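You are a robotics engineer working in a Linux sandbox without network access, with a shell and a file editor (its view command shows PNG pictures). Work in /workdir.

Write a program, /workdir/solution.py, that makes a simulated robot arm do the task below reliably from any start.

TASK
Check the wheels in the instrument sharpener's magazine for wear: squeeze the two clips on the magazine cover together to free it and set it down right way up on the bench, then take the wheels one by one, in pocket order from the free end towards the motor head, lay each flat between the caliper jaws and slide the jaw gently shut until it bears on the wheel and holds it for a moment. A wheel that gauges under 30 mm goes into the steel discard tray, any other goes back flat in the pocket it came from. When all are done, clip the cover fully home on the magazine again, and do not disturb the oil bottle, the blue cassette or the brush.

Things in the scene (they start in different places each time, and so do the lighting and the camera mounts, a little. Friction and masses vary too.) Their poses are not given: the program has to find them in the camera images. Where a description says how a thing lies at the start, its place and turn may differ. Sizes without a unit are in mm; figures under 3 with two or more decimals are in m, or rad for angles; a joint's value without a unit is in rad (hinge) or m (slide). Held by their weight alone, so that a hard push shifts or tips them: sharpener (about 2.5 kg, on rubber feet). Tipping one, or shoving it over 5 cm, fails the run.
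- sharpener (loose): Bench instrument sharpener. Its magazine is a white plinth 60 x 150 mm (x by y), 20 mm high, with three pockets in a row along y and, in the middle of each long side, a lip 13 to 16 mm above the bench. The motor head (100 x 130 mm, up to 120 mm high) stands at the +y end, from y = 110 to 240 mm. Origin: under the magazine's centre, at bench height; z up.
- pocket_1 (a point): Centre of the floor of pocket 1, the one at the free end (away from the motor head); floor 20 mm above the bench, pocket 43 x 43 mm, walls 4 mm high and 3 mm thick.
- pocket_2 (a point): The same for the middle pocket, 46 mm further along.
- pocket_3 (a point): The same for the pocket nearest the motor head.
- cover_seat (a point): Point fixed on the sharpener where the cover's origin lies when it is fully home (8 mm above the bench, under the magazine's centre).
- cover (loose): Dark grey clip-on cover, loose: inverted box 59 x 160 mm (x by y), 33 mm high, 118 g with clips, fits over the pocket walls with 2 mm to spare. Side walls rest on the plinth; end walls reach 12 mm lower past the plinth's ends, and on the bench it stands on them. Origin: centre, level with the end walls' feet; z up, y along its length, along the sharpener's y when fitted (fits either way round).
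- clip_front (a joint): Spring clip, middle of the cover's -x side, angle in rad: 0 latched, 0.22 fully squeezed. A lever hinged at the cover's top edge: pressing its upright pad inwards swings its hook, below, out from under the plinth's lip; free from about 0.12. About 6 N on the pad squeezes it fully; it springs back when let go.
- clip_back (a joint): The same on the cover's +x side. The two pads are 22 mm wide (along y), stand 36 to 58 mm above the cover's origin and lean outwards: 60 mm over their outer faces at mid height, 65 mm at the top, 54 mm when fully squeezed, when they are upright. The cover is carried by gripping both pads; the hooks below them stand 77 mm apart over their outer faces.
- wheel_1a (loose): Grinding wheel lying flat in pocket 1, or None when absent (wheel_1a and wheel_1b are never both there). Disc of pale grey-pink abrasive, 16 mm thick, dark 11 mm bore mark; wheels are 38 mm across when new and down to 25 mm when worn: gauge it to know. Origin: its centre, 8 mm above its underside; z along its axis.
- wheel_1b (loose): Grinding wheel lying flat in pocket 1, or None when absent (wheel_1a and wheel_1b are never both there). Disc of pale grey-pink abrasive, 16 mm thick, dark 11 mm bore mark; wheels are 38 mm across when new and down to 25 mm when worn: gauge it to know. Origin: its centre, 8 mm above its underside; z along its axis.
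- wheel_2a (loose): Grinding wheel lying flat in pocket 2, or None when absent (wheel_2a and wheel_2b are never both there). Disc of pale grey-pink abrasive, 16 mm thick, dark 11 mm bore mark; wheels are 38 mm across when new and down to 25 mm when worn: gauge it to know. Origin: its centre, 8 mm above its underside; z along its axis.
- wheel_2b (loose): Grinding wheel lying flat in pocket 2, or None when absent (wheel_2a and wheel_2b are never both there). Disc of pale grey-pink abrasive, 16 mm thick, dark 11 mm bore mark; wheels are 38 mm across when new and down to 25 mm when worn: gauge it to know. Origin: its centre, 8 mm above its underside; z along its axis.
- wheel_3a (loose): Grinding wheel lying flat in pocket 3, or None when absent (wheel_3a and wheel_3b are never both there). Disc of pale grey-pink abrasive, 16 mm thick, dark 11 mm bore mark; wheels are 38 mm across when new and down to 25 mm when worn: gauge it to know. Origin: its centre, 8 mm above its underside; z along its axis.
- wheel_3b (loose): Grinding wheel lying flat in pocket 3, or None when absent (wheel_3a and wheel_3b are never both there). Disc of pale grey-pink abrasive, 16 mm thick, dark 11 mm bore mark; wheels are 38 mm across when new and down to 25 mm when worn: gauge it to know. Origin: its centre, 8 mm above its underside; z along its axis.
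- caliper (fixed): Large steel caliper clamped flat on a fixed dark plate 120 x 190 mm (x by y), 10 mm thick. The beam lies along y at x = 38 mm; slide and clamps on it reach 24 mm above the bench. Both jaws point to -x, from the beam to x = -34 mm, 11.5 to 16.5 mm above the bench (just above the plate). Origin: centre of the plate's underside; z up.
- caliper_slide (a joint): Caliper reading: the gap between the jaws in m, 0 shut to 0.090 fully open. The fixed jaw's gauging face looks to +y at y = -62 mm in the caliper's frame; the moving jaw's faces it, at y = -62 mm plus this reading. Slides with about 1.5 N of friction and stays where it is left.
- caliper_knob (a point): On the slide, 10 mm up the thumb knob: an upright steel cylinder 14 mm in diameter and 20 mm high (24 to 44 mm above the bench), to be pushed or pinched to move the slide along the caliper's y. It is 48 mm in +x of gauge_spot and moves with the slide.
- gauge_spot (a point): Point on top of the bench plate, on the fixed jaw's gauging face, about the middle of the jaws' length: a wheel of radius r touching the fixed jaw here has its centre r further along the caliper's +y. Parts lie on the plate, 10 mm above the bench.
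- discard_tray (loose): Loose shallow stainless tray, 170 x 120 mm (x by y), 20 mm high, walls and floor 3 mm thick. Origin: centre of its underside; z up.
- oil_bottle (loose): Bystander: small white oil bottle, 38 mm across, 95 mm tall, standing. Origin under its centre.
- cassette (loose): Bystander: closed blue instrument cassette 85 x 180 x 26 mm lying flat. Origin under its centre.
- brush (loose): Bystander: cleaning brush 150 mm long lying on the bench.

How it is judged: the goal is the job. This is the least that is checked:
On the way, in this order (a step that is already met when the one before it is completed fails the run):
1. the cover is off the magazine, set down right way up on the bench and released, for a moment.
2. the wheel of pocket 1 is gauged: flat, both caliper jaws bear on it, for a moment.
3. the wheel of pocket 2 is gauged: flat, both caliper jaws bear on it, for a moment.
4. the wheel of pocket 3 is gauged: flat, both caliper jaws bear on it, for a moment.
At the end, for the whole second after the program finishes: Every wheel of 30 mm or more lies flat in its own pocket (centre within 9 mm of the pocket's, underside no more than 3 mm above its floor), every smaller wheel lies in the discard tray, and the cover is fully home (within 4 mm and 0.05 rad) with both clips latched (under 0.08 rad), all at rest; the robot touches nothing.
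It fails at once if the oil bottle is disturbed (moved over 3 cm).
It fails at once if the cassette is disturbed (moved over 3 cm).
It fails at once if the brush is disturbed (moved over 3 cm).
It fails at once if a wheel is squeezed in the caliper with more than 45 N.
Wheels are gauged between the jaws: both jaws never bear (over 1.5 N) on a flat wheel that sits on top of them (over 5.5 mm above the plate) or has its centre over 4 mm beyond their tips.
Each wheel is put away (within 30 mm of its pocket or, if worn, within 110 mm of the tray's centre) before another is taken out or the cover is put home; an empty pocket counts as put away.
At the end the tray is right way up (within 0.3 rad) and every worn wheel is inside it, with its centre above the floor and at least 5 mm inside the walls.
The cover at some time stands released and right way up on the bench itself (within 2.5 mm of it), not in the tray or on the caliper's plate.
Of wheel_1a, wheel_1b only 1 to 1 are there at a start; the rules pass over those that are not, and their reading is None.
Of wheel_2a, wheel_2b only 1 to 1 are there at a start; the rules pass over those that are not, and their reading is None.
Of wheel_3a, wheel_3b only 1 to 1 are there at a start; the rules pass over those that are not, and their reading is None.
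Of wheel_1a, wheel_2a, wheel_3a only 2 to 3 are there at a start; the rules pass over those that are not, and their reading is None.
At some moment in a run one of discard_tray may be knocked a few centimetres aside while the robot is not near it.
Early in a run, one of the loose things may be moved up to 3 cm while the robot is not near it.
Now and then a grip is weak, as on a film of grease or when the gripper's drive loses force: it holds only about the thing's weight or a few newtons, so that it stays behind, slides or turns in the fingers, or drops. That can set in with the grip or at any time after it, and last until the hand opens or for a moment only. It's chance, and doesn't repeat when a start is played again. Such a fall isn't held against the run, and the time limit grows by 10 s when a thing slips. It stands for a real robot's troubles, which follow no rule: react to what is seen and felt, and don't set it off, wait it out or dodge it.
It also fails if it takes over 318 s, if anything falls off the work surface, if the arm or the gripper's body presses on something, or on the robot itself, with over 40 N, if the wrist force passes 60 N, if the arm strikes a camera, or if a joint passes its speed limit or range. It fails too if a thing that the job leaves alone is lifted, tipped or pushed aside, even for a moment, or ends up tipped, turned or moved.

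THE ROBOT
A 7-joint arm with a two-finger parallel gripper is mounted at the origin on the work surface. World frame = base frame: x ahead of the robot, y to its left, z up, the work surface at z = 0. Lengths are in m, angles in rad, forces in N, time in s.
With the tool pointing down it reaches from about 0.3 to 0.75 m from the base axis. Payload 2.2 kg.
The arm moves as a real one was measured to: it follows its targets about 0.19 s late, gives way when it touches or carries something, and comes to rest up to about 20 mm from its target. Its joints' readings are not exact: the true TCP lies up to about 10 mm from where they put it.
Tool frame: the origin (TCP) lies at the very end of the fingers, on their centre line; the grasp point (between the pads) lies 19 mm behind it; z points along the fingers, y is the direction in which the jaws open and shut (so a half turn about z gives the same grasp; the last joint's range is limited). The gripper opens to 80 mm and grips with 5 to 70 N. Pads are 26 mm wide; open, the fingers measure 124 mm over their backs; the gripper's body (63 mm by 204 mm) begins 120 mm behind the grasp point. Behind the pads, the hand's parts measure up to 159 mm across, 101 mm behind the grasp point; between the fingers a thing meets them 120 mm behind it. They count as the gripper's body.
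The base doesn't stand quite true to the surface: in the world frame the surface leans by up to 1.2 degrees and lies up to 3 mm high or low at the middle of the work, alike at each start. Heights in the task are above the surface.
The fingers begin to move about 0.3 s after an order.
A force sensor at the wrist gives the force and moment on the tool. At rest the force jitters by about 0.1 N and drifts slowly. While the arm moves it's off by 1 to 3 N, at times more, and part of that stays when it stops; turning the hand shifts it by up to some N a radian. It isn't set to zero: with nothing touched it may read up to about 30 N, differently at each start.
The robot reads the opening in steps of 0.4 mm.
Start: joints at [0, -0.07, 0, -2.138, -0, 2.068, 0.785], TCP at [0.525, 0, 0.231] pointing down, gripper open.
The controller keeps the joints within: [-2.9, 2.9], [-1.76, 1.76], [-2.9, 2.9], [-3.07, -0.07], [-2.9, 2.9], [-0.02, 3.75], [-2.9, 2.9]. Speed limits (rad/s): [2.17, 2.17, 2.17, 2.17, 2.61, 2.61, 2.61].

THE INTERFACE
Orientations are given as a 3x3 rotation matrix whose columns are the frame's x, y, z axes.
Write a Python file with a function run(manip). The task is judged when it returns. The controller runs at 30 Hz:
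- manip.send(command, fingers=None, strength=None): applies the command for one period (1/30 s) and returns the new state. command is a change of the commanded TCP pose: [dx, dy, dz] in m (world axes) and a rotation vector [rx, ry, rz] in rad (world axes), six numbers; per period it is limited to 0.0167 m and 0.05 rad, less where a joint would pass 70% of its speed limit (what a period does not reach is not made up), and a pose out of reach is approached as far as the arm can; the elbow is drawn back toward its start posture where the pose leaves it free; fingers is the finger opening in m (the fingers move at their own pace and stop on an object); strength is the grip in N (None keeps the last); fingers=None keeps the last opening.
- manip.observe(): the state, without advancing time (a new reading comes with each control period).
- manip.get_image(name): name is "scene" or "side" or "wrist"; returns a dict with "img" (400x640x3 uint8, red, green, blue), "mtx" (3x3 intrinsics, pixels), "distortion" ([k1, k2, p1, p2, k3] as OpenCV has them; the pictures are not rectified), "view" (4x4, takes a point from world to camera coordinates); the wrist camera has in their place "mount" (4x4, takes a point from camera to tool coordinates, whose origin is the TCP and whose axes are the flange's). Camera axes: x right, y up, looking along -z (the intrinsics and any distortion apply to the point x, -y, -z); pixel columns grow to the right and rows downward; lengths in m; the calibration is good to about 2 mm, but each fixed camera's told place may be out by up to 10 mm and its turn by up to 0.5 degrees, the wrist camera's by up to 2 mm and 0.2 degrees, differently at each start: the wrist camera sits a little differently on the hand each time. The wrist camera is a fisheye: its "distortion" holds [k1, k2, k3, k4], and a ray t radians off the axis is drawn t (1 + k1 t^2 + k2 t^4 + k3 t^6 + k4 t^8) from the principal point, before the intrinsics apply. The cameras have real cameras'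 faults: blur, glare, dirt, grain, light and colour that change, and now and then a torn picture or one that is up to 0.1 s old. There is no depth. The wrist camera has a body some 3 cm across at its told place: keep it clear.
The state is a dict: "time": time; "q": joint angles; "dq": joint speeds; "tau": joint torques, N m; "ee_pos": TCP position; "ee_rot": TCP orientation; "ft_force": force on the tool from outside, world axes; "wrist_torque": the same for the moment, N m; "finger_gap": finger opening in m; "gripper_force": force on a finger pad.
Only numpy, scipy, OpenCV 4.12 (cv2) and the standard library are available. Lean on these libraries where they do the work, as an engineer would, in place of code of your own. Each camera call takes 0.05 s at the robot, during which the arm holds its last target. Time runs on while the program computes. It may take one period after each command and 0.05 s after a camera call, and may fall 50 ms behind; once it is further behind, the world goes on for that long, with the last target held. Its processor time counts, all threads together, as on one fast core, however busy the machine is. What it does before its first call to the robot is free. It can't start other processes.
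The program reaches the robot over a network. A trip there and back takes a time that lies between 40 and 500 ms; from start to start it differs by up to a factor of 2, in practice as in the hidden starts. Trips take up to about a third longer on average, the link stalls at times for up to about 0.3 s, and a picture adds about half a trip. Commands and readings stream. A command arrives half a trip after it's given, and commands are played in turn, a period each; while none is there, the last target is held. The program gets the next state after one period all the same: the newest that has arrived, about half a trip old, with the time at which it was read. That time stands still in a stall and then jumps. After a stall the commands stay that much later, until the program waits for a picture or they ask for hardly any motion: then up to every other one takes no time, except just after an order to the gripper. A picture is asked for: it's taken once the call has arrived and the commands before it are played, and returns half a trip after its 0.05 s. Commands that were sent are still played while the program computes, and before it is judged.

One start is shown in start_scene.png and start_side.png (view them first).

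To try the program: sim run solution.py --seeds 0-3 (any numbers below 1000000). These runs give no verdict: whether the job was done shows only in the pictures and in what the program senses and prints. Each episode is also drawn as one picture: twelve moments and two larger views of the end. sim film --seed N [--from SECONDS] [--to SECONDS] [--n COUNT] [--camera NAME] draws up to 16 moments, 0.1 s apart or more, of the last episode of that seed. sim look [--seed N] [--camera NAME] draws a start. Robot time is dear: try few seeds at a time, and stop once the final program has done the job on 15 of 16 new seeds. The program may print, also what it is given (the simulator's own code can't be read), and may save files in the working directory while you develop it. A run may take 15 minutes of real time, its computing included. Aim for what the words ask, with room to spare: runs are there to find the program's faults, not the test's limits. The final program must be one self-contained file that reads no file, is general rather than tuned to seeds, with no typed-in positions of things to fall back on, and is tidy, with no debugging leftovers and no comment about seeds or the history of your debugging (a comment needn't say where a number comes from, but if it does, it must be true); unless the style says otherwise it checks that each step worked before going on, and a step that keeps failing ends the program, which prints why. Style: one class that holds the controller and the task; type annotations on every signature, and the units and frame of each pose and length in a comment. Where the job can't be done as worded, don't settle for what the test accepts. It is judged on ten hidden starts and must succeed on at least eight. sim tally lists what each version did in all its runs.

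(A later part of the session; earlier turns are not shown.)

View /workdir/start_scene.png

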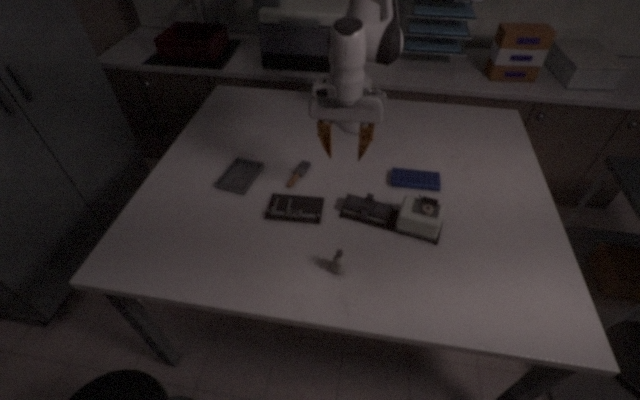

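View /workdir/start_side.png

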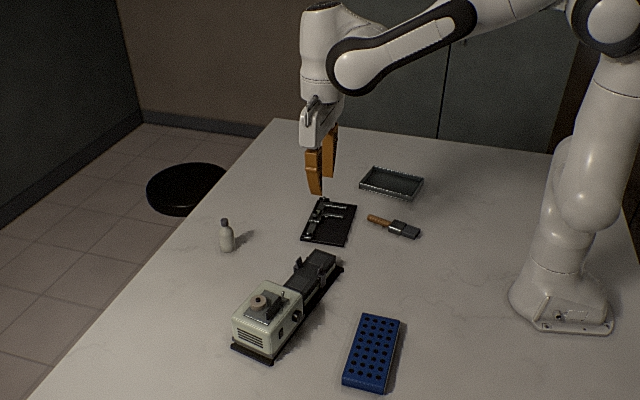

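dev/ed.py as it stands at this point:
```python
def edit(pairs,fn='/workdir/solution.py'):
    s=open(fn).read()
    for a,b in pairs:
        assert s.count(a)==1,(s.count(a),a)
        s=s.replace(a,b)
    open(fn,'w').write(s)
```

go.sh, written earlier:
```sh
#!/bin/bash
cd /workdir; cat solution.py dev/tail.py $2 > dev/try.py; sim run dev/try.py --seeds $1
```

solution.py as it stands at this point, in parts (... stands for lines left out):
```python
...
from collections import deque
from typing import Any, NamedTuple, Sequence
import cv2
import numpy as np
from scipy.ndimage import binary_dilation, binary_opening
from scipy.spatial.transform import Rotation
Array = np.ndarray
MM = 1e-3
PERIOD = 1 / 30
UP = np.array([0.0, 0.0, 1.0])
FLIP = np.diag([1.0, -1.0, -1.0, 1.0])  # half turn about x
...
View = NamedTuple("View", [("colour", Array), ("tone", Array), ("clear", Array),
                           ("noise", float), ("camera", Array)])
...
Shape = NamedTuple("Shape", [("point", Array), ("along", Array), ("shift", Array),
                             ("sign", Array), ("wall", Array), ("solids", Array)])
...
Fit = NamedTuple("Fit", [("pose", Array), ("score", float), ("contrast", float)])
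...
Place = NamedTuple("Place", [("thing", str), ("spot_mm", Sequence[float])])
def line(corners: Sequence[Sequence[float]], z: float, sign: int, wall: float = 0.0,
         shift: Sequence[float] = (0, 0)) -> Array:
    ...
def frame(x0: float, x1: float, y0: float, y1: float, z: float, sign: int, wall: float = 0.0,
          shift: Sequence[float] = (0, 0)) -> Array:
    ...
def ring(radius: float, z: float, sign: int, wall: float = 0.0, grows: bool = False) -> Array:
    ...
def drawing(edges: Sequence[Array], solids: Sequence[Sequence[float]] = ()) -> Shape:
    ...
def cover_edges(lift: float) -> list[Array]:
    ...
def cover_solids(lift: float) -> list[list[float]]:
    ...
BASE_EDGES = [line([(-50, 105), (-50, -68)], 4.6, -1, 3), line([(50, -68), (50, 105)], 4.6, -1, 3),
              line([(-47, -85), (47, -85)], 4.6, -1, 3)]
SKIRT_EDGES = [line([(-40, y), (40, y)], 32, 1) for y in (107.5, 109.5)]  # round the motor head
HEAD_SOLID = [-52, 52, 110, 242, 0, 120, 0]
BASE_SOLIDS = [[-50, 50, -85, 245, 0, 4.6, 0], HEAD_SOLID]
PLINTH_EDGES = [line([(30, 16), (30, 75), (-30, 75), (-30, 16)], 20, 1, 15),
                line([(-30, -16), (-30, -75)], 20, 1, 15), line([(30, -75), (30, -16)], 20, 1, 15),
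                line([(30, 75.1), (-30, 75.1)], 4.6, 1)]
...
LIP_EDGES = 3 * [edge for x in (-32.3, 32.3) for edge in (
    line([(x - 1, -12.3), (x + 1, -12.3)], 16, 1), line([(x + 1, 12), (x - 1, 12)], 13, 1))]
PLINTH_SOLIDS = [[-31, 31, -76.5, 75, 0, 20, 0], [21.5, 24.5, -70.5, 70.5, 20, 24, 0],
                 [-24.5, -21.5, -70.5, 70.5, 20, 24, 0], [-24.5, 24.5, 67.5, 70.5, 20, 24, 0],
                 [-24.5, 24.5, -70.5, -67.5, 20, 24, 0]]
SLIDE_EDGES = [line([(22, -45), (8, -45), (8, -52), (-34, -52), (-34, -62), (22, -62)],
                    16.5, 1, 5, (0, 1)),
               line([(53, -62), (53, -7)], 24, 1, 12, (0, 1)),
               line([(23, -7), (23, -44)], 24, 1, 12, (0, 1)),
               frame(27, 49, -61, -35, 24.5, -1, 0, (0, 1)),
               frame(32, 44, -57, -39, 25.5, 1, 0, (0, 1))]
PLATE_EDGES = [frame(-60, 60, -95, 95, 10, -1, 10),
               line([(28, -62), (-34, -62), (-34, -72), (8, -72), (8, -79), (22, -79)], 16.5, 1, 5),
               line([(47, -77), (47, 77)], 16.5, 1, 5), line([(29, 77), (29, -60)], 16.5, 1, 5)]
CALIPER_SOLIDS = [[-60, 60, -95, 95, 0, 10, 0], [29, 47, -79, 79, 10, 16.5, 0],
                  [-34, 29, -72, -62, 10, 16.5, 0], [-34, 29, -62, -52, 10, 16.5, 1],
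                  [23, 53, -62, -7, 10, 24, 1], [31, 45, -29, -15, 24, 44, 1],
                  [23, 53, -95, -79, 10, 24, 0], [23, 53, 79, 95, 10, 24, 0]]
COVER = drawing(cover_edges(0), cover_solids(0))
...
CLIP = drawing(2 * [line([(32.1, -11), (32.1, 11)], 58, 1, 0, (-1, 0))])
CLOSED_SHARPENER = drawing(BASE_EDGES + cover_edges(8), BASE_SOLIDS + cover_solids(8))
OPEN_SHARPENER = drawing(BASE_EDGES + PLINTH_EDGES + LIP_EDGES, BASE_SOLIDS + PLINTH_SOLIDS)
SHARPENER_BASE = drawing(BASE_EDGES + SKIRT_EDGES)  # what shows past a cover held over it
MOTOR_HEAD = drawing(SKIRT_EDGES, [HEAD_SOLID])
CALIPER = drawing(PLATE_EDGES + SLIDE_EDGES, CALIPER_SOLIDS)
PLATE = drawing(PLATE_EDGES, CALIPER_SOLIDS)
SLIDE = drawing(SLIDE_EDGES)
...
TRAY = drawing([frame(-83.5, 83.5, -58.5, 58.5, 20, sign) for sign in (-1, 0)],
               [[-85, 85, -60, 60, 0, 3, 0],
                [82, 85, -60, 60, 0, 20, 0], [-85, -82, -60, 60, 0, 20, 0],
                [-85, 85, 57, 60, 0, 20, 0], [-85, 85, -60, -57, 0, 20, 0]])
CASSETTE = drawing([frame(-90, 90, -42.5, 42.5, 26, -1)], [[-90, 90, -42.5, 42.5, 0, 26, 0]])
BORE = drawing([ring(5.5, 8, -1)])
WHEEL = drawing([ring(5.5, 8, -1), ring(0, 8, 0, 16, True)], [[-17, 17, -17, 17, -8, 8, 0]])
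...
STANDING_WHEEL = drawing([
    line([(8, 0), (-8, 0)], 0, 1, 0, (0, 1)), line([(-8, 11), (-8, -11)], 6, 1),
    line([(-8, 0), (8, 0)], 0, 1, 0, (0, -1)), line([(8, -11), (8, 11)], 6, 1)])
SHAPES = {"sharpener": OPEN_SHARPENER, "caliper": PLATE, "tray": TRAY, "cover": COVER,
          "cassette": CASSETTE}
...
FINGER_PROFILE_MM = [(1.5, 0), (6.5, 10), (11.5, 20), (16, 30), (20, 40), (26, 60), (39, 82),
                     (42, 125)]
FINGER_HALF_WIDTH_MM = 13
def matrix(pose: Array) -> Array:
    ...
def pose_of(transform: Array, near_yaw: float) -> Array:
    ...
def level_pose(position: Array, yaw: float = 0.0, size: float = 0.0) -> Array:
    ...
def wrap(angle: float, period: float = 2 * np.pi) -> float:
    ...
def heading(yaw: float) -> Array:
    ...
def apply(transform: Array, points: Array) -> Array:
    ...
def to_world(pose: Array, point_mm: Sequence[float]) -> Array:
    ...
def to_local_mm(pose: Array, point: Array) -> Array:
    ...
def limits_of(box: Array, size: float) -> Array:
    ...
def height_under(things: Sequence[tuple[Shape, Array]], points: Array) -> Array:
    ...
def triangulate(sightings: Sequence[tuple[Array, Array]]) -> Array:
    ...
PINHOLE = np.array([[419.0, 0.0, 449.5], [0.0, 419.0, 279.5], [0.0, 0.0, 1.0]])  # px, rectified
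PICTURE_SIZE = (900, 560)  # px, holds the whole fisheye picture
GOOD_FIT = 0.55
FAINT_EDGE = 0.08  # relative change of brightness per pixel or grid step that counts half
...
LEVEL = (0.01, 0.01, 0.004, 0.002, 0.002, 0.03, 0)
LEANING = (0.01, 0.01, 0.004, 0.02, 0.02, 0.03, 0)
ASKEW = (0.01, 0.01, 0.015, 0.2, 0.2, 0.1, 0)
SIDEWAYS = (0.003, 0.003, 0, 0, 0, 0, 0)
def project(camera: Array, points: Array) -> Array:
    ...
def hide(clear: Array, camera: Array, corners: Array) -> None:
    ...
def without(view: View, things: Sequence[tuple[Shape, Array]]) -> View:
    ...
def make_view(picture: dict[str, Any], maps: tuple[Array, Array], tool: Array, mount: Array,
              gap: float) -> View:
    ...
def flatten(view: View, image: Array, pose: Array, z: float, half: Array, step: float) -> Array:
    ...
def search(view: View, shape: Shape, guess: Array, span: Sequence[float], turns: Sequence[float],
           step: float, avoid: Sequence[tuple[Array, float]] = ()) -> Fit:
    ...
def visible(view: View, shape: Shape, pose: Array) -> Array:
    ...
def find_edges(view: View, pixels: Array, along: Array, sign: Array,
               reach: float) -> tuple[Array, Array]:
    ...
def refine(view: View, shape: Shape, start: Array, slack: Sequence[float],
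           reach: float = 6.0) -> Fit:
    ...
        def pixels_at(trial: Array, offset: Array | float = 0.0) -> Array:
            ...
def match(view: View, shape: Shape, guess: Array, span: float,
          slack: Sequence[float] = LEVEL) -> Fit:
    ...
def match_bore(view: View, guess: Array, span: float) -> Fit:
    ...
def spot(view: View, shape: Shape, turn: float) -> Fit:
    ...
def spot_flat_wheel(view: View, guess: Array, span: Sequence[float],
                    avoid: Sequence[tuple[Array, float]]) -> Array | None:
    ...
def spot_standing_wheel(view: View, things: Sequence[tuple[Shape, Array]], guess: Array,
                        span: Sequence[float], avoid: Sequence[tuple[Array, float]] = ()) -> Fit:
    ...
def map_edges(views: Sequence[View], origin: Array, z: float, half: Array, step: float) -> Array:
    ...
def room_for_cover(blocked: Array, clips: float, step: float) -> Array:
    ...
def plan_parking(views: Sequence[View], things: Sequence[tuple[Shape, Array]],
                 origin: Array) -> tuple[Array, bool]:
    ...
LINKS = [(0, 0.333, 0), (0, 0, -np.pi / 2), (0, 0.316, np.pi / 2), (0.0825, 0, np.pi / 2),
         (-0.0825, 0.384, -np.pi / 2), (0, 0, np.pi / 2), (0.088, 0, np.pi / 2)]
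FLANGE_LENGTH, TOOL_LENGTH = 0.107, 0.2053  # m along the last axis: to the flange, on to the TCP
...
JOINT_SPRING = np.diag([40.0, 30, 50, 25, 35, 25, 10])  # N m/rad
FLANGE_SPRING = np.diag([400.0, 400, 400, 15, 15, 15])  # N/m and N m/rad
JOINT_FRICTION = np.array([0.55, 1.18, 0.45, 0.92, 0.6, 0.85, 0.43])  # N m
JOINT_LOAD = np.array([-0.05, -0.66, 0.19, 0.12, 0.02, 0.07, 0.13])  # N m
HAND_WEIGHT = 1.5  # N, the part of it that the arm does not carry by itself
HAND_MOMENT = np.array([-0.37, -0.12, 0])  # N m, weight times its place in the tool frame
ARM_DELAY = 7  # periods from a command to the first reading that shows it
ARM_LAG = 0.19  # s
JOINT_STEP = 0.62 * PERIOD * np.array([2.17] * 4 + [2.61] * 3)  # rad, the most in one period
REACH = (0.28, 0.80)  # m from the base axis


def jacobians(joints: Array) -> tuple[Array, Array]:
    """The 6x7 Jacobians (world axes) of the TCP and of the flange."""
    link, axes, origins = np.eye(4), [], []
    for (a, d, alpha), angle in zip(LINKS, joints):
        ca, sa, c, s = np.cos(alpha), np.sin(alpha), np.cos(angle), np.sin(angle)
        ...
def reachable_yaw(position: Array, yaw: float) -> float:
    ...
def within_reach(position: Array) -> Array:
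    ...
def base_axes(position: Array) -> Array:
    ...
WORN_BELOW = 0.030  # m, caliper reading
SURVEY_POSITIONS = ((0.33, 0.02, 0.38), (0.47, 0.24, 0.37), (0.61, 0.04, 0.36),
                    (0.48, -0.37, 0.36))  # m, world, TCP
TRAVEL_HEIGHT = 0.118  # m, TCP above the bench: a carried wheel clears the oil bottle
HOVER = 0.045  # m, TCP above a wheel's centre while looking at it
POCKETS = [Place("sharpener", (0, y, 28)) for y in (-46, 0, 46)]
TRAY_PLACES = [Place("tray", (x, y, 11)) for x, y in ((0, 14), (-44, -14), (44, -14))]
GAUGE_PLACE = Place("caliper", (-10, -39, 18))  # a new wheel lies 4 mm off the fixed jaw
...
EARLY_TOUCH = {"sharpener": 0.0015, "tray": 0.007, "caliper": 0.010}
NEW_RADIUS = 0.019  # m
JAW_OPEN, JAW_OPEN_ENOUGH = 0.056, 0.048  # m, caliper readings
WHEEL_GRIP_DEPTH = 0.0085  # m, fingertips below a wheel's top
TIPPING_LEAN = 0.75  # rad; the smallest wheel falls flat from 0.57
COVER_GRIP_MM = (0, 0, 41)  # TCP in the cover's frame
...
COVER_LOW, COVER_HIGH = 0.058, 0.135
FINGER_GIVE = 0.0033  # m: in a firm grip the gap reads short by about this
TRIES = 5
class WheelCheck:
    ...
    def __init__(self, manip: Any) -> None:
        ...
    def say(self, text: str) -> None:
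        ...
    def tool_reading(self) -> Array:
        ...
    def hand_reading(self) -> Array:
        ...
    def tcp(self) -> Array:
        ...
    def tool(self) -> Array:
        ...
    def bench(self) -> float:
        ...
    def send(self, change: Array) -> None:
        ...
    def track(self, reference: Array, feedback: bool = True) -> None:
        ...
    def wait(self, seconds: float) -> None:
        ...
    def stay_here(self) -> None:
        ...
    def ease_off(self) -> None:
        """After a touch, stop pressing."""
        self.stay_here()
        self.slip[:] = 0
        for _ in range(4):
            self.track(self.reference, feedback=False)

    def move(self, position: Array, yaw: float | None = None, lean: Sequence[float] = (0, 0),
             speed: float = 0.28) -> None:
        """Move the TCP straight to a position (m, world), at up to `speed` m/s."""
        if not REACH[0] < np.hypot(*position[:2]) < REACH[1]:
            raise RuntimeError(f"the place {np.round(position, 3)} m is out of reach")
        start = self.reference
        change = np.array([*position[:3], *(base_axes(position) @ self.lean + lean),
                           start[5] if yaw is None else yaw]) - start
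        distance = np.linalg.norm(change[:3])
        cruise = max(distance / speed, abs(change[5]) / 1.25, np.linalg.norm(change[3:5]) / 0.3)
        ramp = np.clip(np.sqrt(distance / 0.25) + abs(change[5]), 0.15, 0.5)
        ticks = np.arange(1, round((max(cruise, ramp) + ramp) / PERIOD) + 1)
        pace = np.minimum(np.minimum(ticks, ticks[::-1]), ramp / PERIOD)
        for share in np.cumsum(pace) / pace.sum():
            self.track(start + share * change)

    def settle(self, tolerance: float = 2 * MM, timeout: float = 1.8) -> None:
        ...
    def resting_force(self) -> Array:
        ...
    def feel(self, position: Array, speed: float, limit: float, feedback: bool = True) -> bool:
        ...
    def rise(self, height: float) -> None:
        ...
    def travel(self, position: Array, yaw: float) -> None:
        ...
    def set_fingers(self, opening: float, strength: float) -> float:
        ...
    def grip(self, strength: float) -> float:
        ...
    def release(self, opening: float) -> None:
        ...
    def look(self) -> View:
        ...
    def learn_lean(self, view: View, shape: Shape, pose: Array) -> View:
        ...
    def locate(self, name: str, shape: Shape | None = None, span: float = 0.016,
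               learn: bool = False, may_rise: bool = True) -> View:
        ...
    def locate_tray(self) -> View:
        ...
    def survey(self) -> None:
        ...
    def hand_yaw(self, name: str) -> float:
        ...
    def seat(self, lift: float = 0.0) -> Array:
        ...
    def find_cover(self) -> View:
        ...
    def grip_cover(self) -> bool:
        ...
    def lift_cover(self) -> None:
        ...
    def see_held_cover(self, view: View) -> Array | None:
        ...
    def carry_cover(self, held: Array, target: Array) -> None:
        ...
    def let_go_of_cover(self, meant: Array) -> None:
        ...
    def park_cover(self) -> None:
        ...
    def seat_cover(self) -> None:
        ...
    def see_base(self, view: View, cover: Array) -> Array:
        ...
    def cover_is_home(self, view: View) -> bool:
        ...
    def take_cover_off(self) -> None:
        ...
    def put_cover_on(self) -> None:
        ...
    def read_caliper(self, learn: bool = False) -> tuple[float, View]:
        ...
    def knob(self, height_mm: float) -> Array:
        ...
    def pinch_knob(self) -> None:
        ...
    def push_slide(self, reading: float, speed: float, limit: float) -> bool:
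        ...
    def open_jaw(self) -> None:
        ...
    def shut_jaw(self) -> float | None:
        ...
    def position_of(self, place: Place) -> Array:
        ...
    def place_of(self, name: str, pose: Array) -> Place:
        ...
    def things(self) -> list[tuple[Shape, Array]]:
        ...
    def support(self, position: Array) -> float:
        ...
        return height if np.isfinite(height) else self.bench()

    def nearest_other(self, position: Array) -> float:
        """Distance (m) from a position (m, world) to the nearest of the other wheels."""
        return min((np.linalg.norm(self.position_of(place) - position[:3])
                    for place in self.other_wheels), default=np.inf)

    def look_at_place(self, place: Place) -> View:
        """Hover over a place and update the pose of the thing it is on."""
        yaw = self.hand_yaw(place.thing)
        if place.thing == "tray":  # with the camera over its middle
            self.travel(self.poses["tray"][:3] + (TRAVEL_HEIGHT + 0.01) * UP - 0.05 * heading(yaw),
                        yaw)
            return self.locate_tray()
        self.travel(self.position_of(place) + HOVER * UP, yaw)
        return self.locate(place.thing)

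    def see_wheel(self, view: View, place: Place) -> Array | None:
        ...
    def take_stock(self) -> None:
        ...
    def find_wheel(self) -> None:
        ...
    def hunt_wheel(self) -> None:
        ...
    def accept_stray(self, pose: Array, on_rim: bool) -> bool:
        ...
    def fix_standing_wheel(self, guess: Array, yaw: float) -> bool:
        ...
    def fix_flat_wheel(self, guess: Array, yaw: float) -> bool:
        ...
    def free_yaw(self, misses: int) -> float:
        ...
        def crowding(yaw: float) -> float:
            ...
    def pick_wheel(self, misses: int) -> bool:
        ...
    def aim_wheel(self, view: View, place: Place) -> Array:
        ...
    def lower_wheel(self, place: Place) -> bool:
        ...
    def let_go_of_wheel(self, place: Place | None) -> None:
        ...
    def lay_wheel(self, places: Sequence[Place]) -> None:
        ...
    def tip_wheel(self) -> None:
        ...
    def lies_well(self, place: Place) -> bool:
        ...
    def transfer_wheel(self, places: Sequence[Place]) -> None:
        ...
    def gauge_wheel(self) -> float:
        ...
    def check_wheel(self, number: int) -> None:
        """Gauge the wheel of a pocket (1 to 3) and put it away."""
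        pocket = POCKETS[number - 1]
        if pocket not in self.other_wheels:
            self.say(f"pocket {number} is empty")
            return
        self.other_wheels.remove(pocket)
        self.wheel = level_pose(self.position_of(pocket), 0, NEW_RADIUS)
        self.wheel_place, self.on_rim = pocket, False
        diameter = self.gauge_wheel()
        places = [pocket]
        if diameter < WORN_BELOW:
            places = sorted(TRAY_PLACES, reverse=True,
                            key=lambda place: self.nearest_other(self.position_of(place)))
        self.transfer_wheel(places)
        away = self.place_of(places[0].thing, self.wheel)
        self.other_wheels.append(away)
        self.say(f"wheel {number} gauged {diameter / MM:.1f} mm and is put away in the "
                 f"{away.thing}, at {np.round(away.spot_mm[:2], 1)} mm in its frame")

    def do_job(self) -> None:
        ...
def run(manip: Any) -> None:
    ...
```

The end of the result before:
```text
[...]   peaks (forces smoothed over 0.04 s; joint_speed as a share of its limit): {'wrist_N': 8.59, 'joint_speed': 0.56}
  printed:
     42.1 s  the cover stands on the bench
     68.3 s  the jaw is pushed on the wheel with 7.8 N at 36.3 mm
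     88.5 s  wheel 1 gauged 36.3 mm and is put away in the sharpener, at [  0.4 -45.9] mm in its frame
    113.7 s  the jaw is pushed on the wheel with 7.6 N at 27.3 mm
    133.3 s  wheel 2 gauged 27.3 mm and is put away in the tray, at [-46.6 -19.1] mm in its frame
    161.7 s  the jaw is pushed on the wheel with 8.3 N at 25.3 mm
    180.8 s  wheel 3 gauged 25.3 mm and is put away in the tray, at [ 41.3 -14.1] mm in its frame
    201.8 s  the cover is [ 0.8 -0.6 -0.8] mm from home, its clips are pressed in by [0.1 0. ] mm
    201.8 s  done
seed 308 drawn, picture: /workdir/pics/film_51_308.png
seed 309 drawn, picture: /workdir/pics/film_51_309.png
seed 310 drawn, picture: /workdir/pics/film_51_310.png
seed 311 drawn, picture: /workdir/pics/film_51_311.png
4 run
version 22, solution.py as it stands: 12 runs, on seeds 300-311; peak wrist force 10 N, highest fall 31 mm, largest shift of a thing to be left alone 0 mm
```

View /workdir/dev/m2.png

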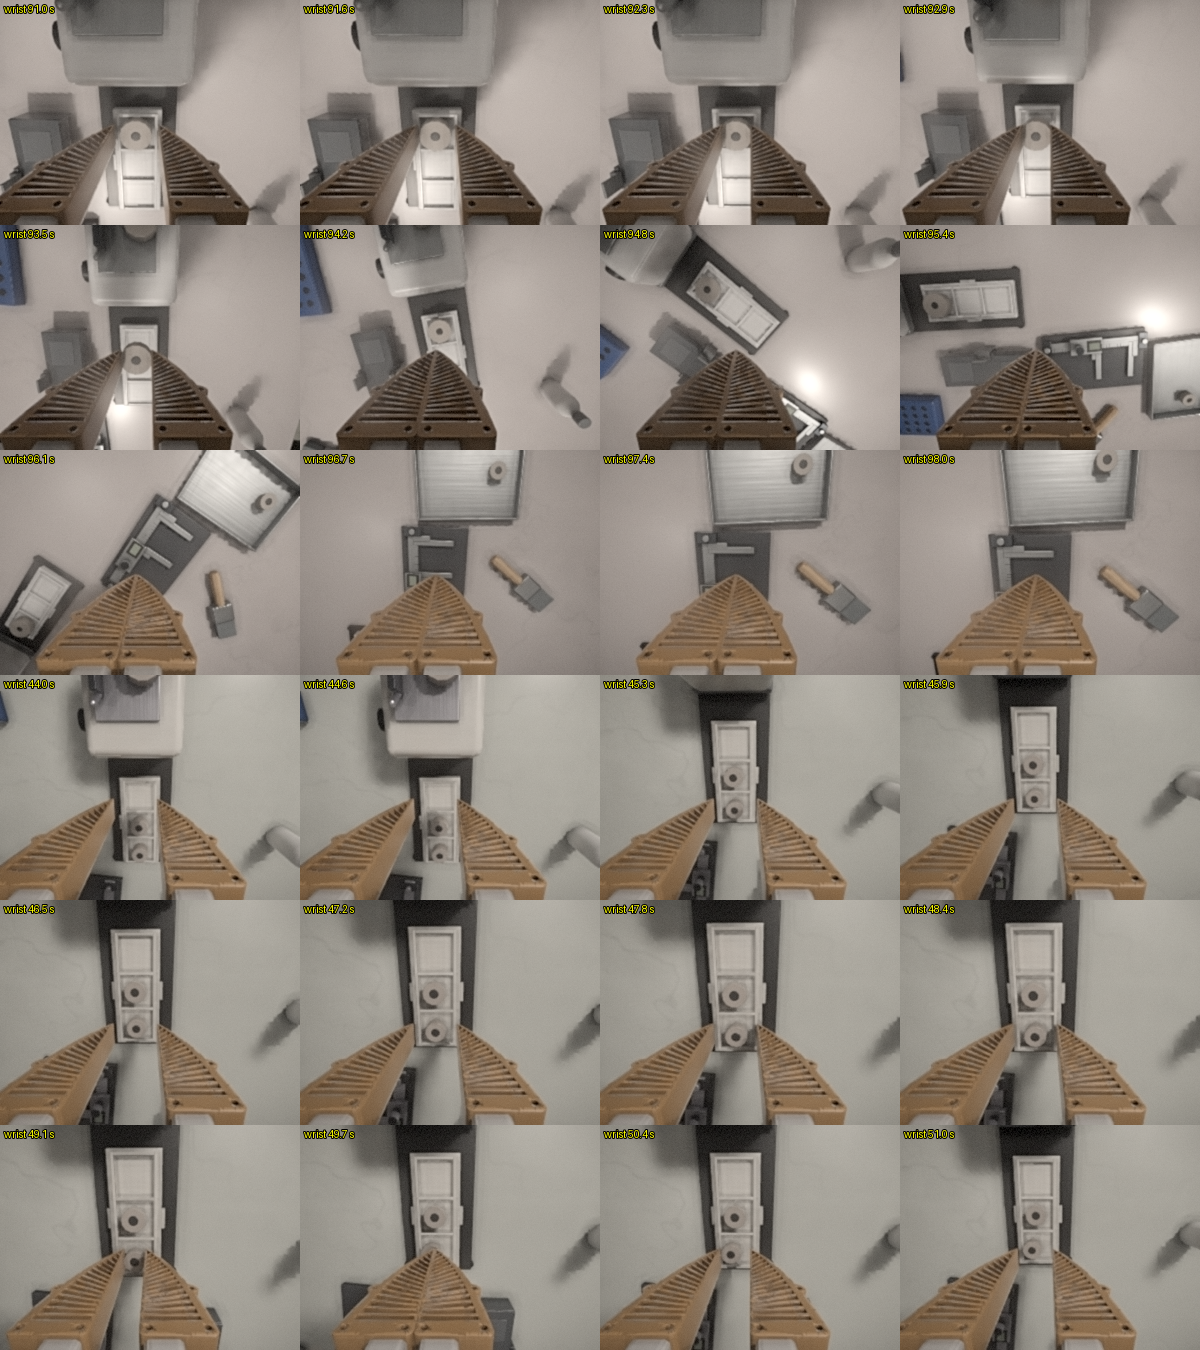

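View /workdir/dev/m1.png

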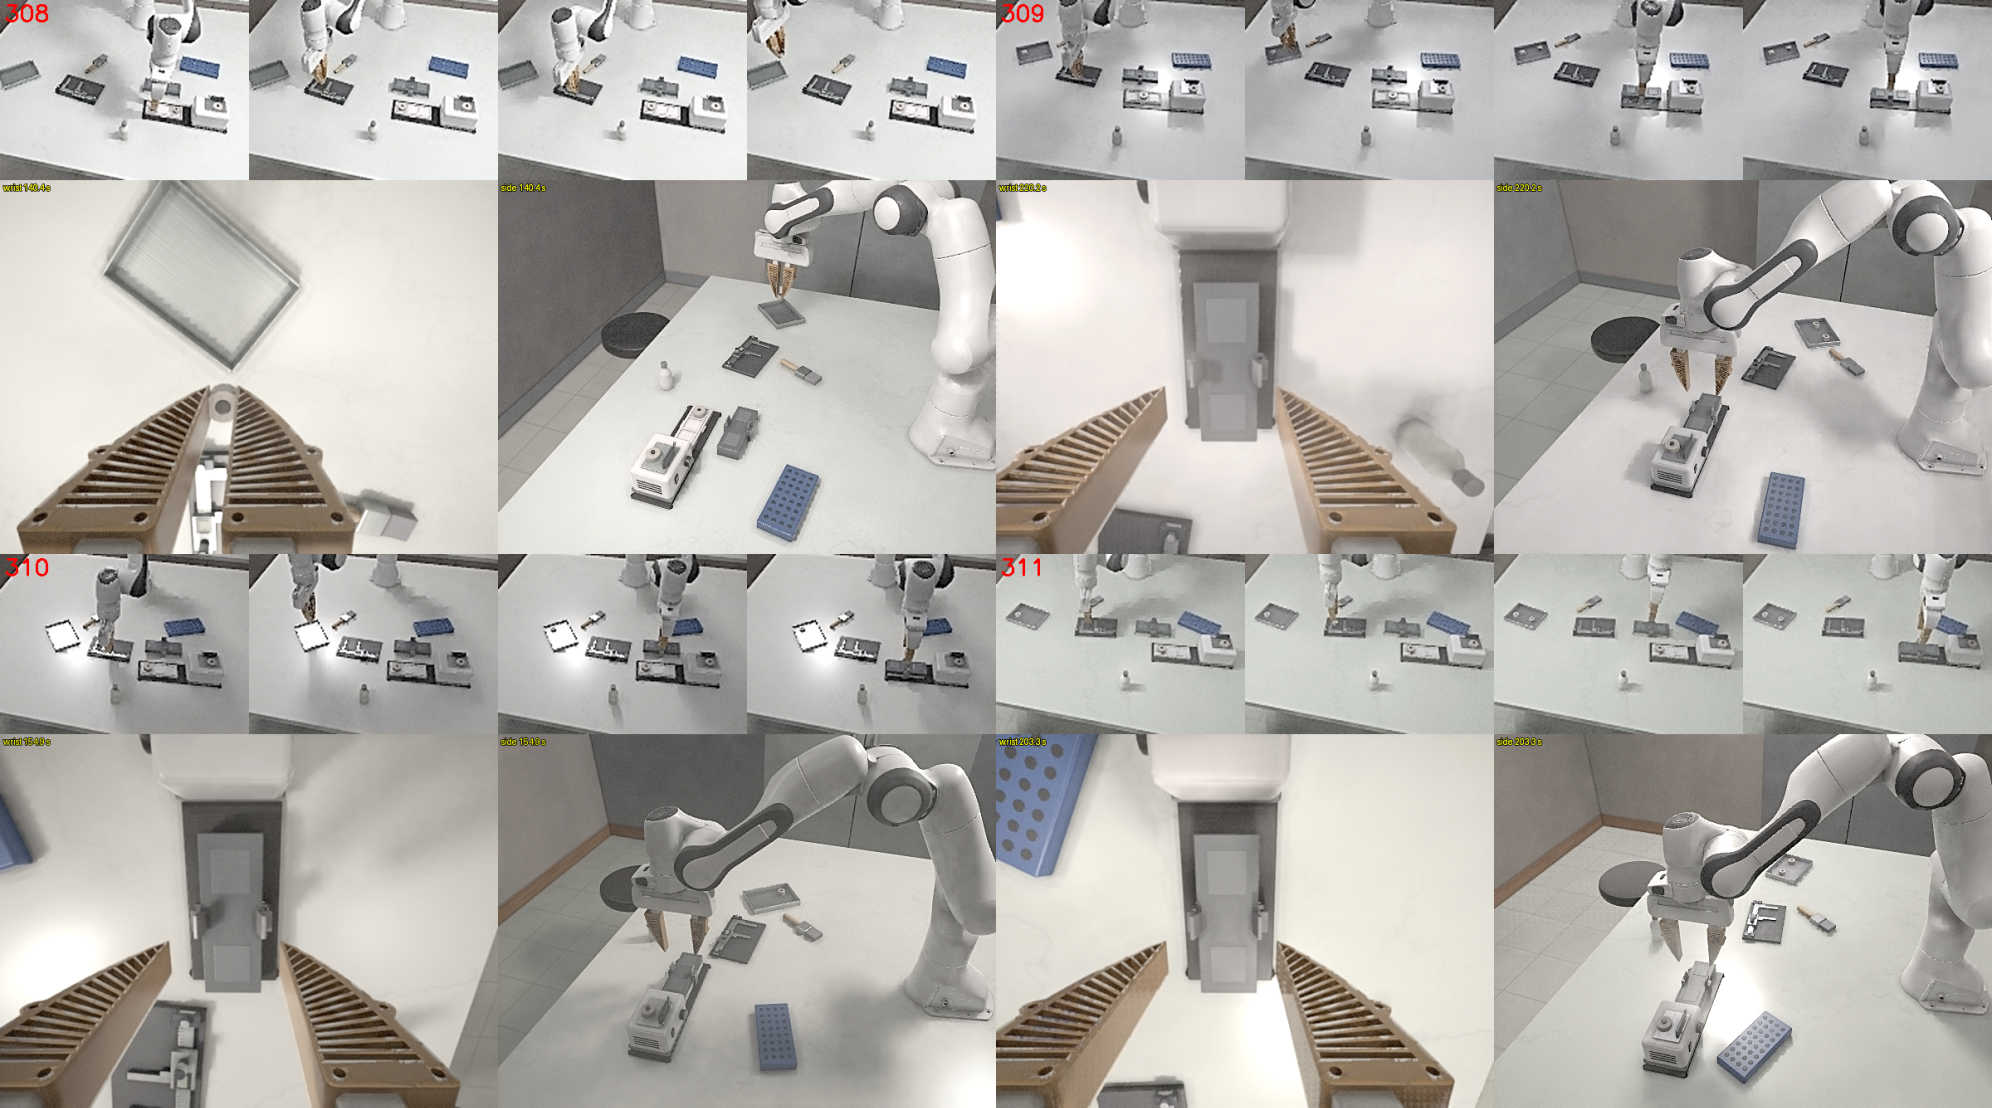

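```bash
cd /workdir/dev; cp ../solution.py sol_v22.py; grep -n "REACH\|lean=" ../solution.py; python3 - <<'E'
from ed import edit
edit([('''REACH = (0.28, 0.80)  # m from the base axis
''','''REACH = (0.28, 0.85)  # m from the base axis
UPRIGHT_REACH = 0.75  # m from the base axis; further out the hand has to lean
'''),
('''    def move(self, position: Array, yaw: float | None = None, lean: Sequence[float] = (0, 0),
             speed: float = 0.28) -> None:
        """Move the TCP straight to a position (m, world), at up to `speed` m/s."""
        if not REACH[0] < np.hypot(*position[:2]) < REACH[1]:
            raise RuntimeError(f"the place {np.round(position, 3)} m is out of reach")
''','''    def move(self, position: Array, yaw: float | None = None, lean: Array | None = None,
             speed: float = 0.28) -> None:
        """Move the TCP straight to a position (m, world), at up to `speed` m/s.

        Without a `lean` (rad, about world x and y) the hand ends as upright as its reach allows.
        """
        radius = np.hypot(*position[:2])
        if not REACH[0] < radius < REACH[1]:
            raise RuntimeError(f"the place {np.round(position, 3)} m is out of reach")
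        if lean is None:
            outwards = max(0, radius - UPRIGHT_REACH) / (FLANGE_LENGTH + TOOL_LENGTH)
            lean = base_axes(position) @ (0, -outwards)
'''),
('''            self.travel(self.poses["tray"][:3] + (TRAVEL_HEIGHT + 0.01) * UP - 0.05 * heading(yaw),
                        yaw)
''','''            over = self.poses["tray"][:3] + (TRAVEL_HEIGHT + 0.01) * UP - 0.05 * heading(yaw)
            self.travel(within_reach(over), yaw)
'''),
('''        places = [pocket]
        if diameter < WORN_BELOW:
            places = sorted(TRAY_PLACES, reverse=True,
                            key=lambda place: self.nearest_other(self.position_of(place)))
''','''        places = self.tray_places() if diameter < WORN_BELOW else [pocket]
'''),
('''    def look_at_place(self, place: Place) -> View:
''','''    def tray_places(self) -> list[Place]:
        """The places in the tray: free ones first, and of those the nearest to the arm's base."""
        def cost(place: Place) -> float:
            position = self.position_of(place)
            return np.hypot(*position[:2]) + 10 * max(0, 0.04 - self.nearest_other(position))

        return sorted(TRAY_PLACES, key=cost)

    def look_at_place(self, place: Place) -> View:
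''')])
E
cat > far.py <<'E'

_cw = WheelCheck.check_wheel
WheelCheck.check_wheel = lambda self, n: _cw(self, n) if n == 3 else None
_tp = WheelCheck.tray_places
def _t(self):
    p = _tp(self); print([(q.spot_mm, round(float(np.hypot(*self.position_of(q)[:2])), 3)) for q in p]); return p[::-1]
WheelCheck.tray_places = _t
WheelCheck.put_cover_on = lambda self: None
E
cd ..; dev/go.sh 308 dev/far.py; dev/go.sh 309 dev/coveronly.py; cd dev; python3 show.py 26
```

```text
566:REACH = (0.28, 0.80)  # m from the base axis
760:        if not REACH[0] < np.hypot(*position[:2]) < REACH[1]:
806:            self.move(np.array([*self.reference[:2], height]), lean=lean)
1437:            self.move(plate + 0.035 * UP, lean=TIPPING_LEAN * heading(yaw - np.pi / 2)[:2])
seed 308: ran (89.06 s, 2.93 s of it while the program computed)
  peaks (forces smoothed over 0.04 s; joint_speed as a share of its limit): {'wrist_N': 9.66, 'joint_speed': 0.57}
  printed:
      9.6 s  caliper at [ 0.59  -0.221] m, turned -0.19 rad
      9.6 s  sharpener at [0.64  0.155] m, turned 0.00 rad
      9.6 s  cassette at [0.336 0.295] m, turned 1.42 rad
      9.6 s  tray at [ 0.537 -0.469] m, turned -0.85 rad
     40.3 s  the cover stands on the bench
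     68.8 s  the jaw is pushed on the wheel with 7.3 N at 25.2 mm
    [((-44, -14, 11), 0.668), ((0, 14, 11), 0.715), ((44, -14, 11), 0.755)]
     87.1 s  wheel 3 gauged 25.2 mm and is put away in the tray, at [ 51.1 -14.1] mm in its frame
     87.1 s  done
    log dev/logs/025_928f.pkl
seed 308 drawn, picture: /workdir/pics/film_52_308.png
1 run
seed 309: ran (56.14 s, 1.96 s of it while the program computed)
  peaks (forces smoothed over 0.04 s; joint_speed as a share of its limit): {'wrist_N': 5.57, 'joint_speed': 0.56}
  printed:
     10.2 s  caliper at [ 0.474 -0.215] m, turned -0.11 rad
     10.2 s  sharpener at [0.6   0.093] m, turned 0.06 rad
     10.2 s  cassette at [0.326 0.295] m, turned -1.52 rad
     10.2 s  tray at [ 0.404 -0.446] m, turned -1.09 rad
     32.8 s  the cover stands on the bench
     54.2 s  the cover is [ 0.6 -2.   0.1] mm from home, its clips are pressed in by [ 0.  -0.2] mm
     54.2 s  done
    log dev/logs/026_1ac5.pkl
seed 309 drawn, picture: /workdir/pics/film_53_309.png
1 run
0 0.1 _init<run<run<main [0. 0.] {}
1 2.7 survey<do_job<run<run [0. 0.] {}
2 5.0 survey<do_job<run<run [0. 0.] {}
3 7.2 survey<do_job<run<run [0. 0.] {}
4 9.8 survey<do_job<run<run [0. 0.] {}
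5 10.0 survey<do_job<run<run [0. 0.] {}
6 10.2 survey<do_job<run<run [0. 0.] {'TRAY': 0.53}
7 13.6 locate<do_job<run<run [0. 0.] {'PLATE': 0.94}
8 13.9 locate<read_caliper<do_job<run [-0.012  0.008] {'PLATE': 0.94, 'CALIPER': 0.98}
9 18.2 locate<take_cover_off<do_job<run [-0.012  0.008] {'CLOSED_SHARPENER': 0.98}
10 19.3 find_cover<take_cover_off<do_job<run [-0.016  0.002] {}
11 19.5 find_cover<take_cover_off<do_job<run [-0.016  0.002] {'COVER': 0.99}
12 25.5 park_cover<take_cover_off<do_job<run [-0.016  0.002] {}
13 25.7 park_cover<take_cover_off<do_job<run [-0.016  0.002] {'COVER': 0.94}
14 32.4 find_cover<take_cover_off<do_job<run [-0.016  0.002] {}
15 32.6 find_cover<take_cover_off<do_job<run [-0.016  0.002] {}
16 32.8 find_cover<take_cover_off<do_job<run [-0.016  0.002] {'COVER': 0.98}
17 35.4 locate<look_at_place<take_stock<do_job [-0.016  0.002] {'OPEN_SHARPENER': 0.98, 'BORE': 0.93}
18 38.3 find_cover<put_cover_on<do_job<run [-0.016  0.002] {}
19 38.5 find_cover<put_cover_on<do_job<run [-0.016  0.002] {'COVER': 0.97}
20 44.6 seat_cover<put_cover_on<do_job<run [-0.016  0.002] {'COVER': 0.94}
21 47.1 seat_cover<put_cover_on<do_job<run [-0.016  0.002] {'COVER': 0.91}
22 48.7 seat_cover<put_cover_on<do_job<run [-0.016  0.002] {'COVER': 0.92, 'SHARPENER_BASE': 0.84}
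23 49.4 seat_cover<put_cover_on<do_job<run [-0.016  0.002] {'COVER': 0.91, 'SHARPENER_BASE': 0.84}
24 54.0 find_cover<put_cover_on<do_job<run [-0.016  0.002] {}
25 54.2 find_cover<put_cover_on<do_job<run [-0.016  0.002] {'COVER': 0.99, 'SHARPENER_BASE': 0.48, 'CLIP': 0.0}
```

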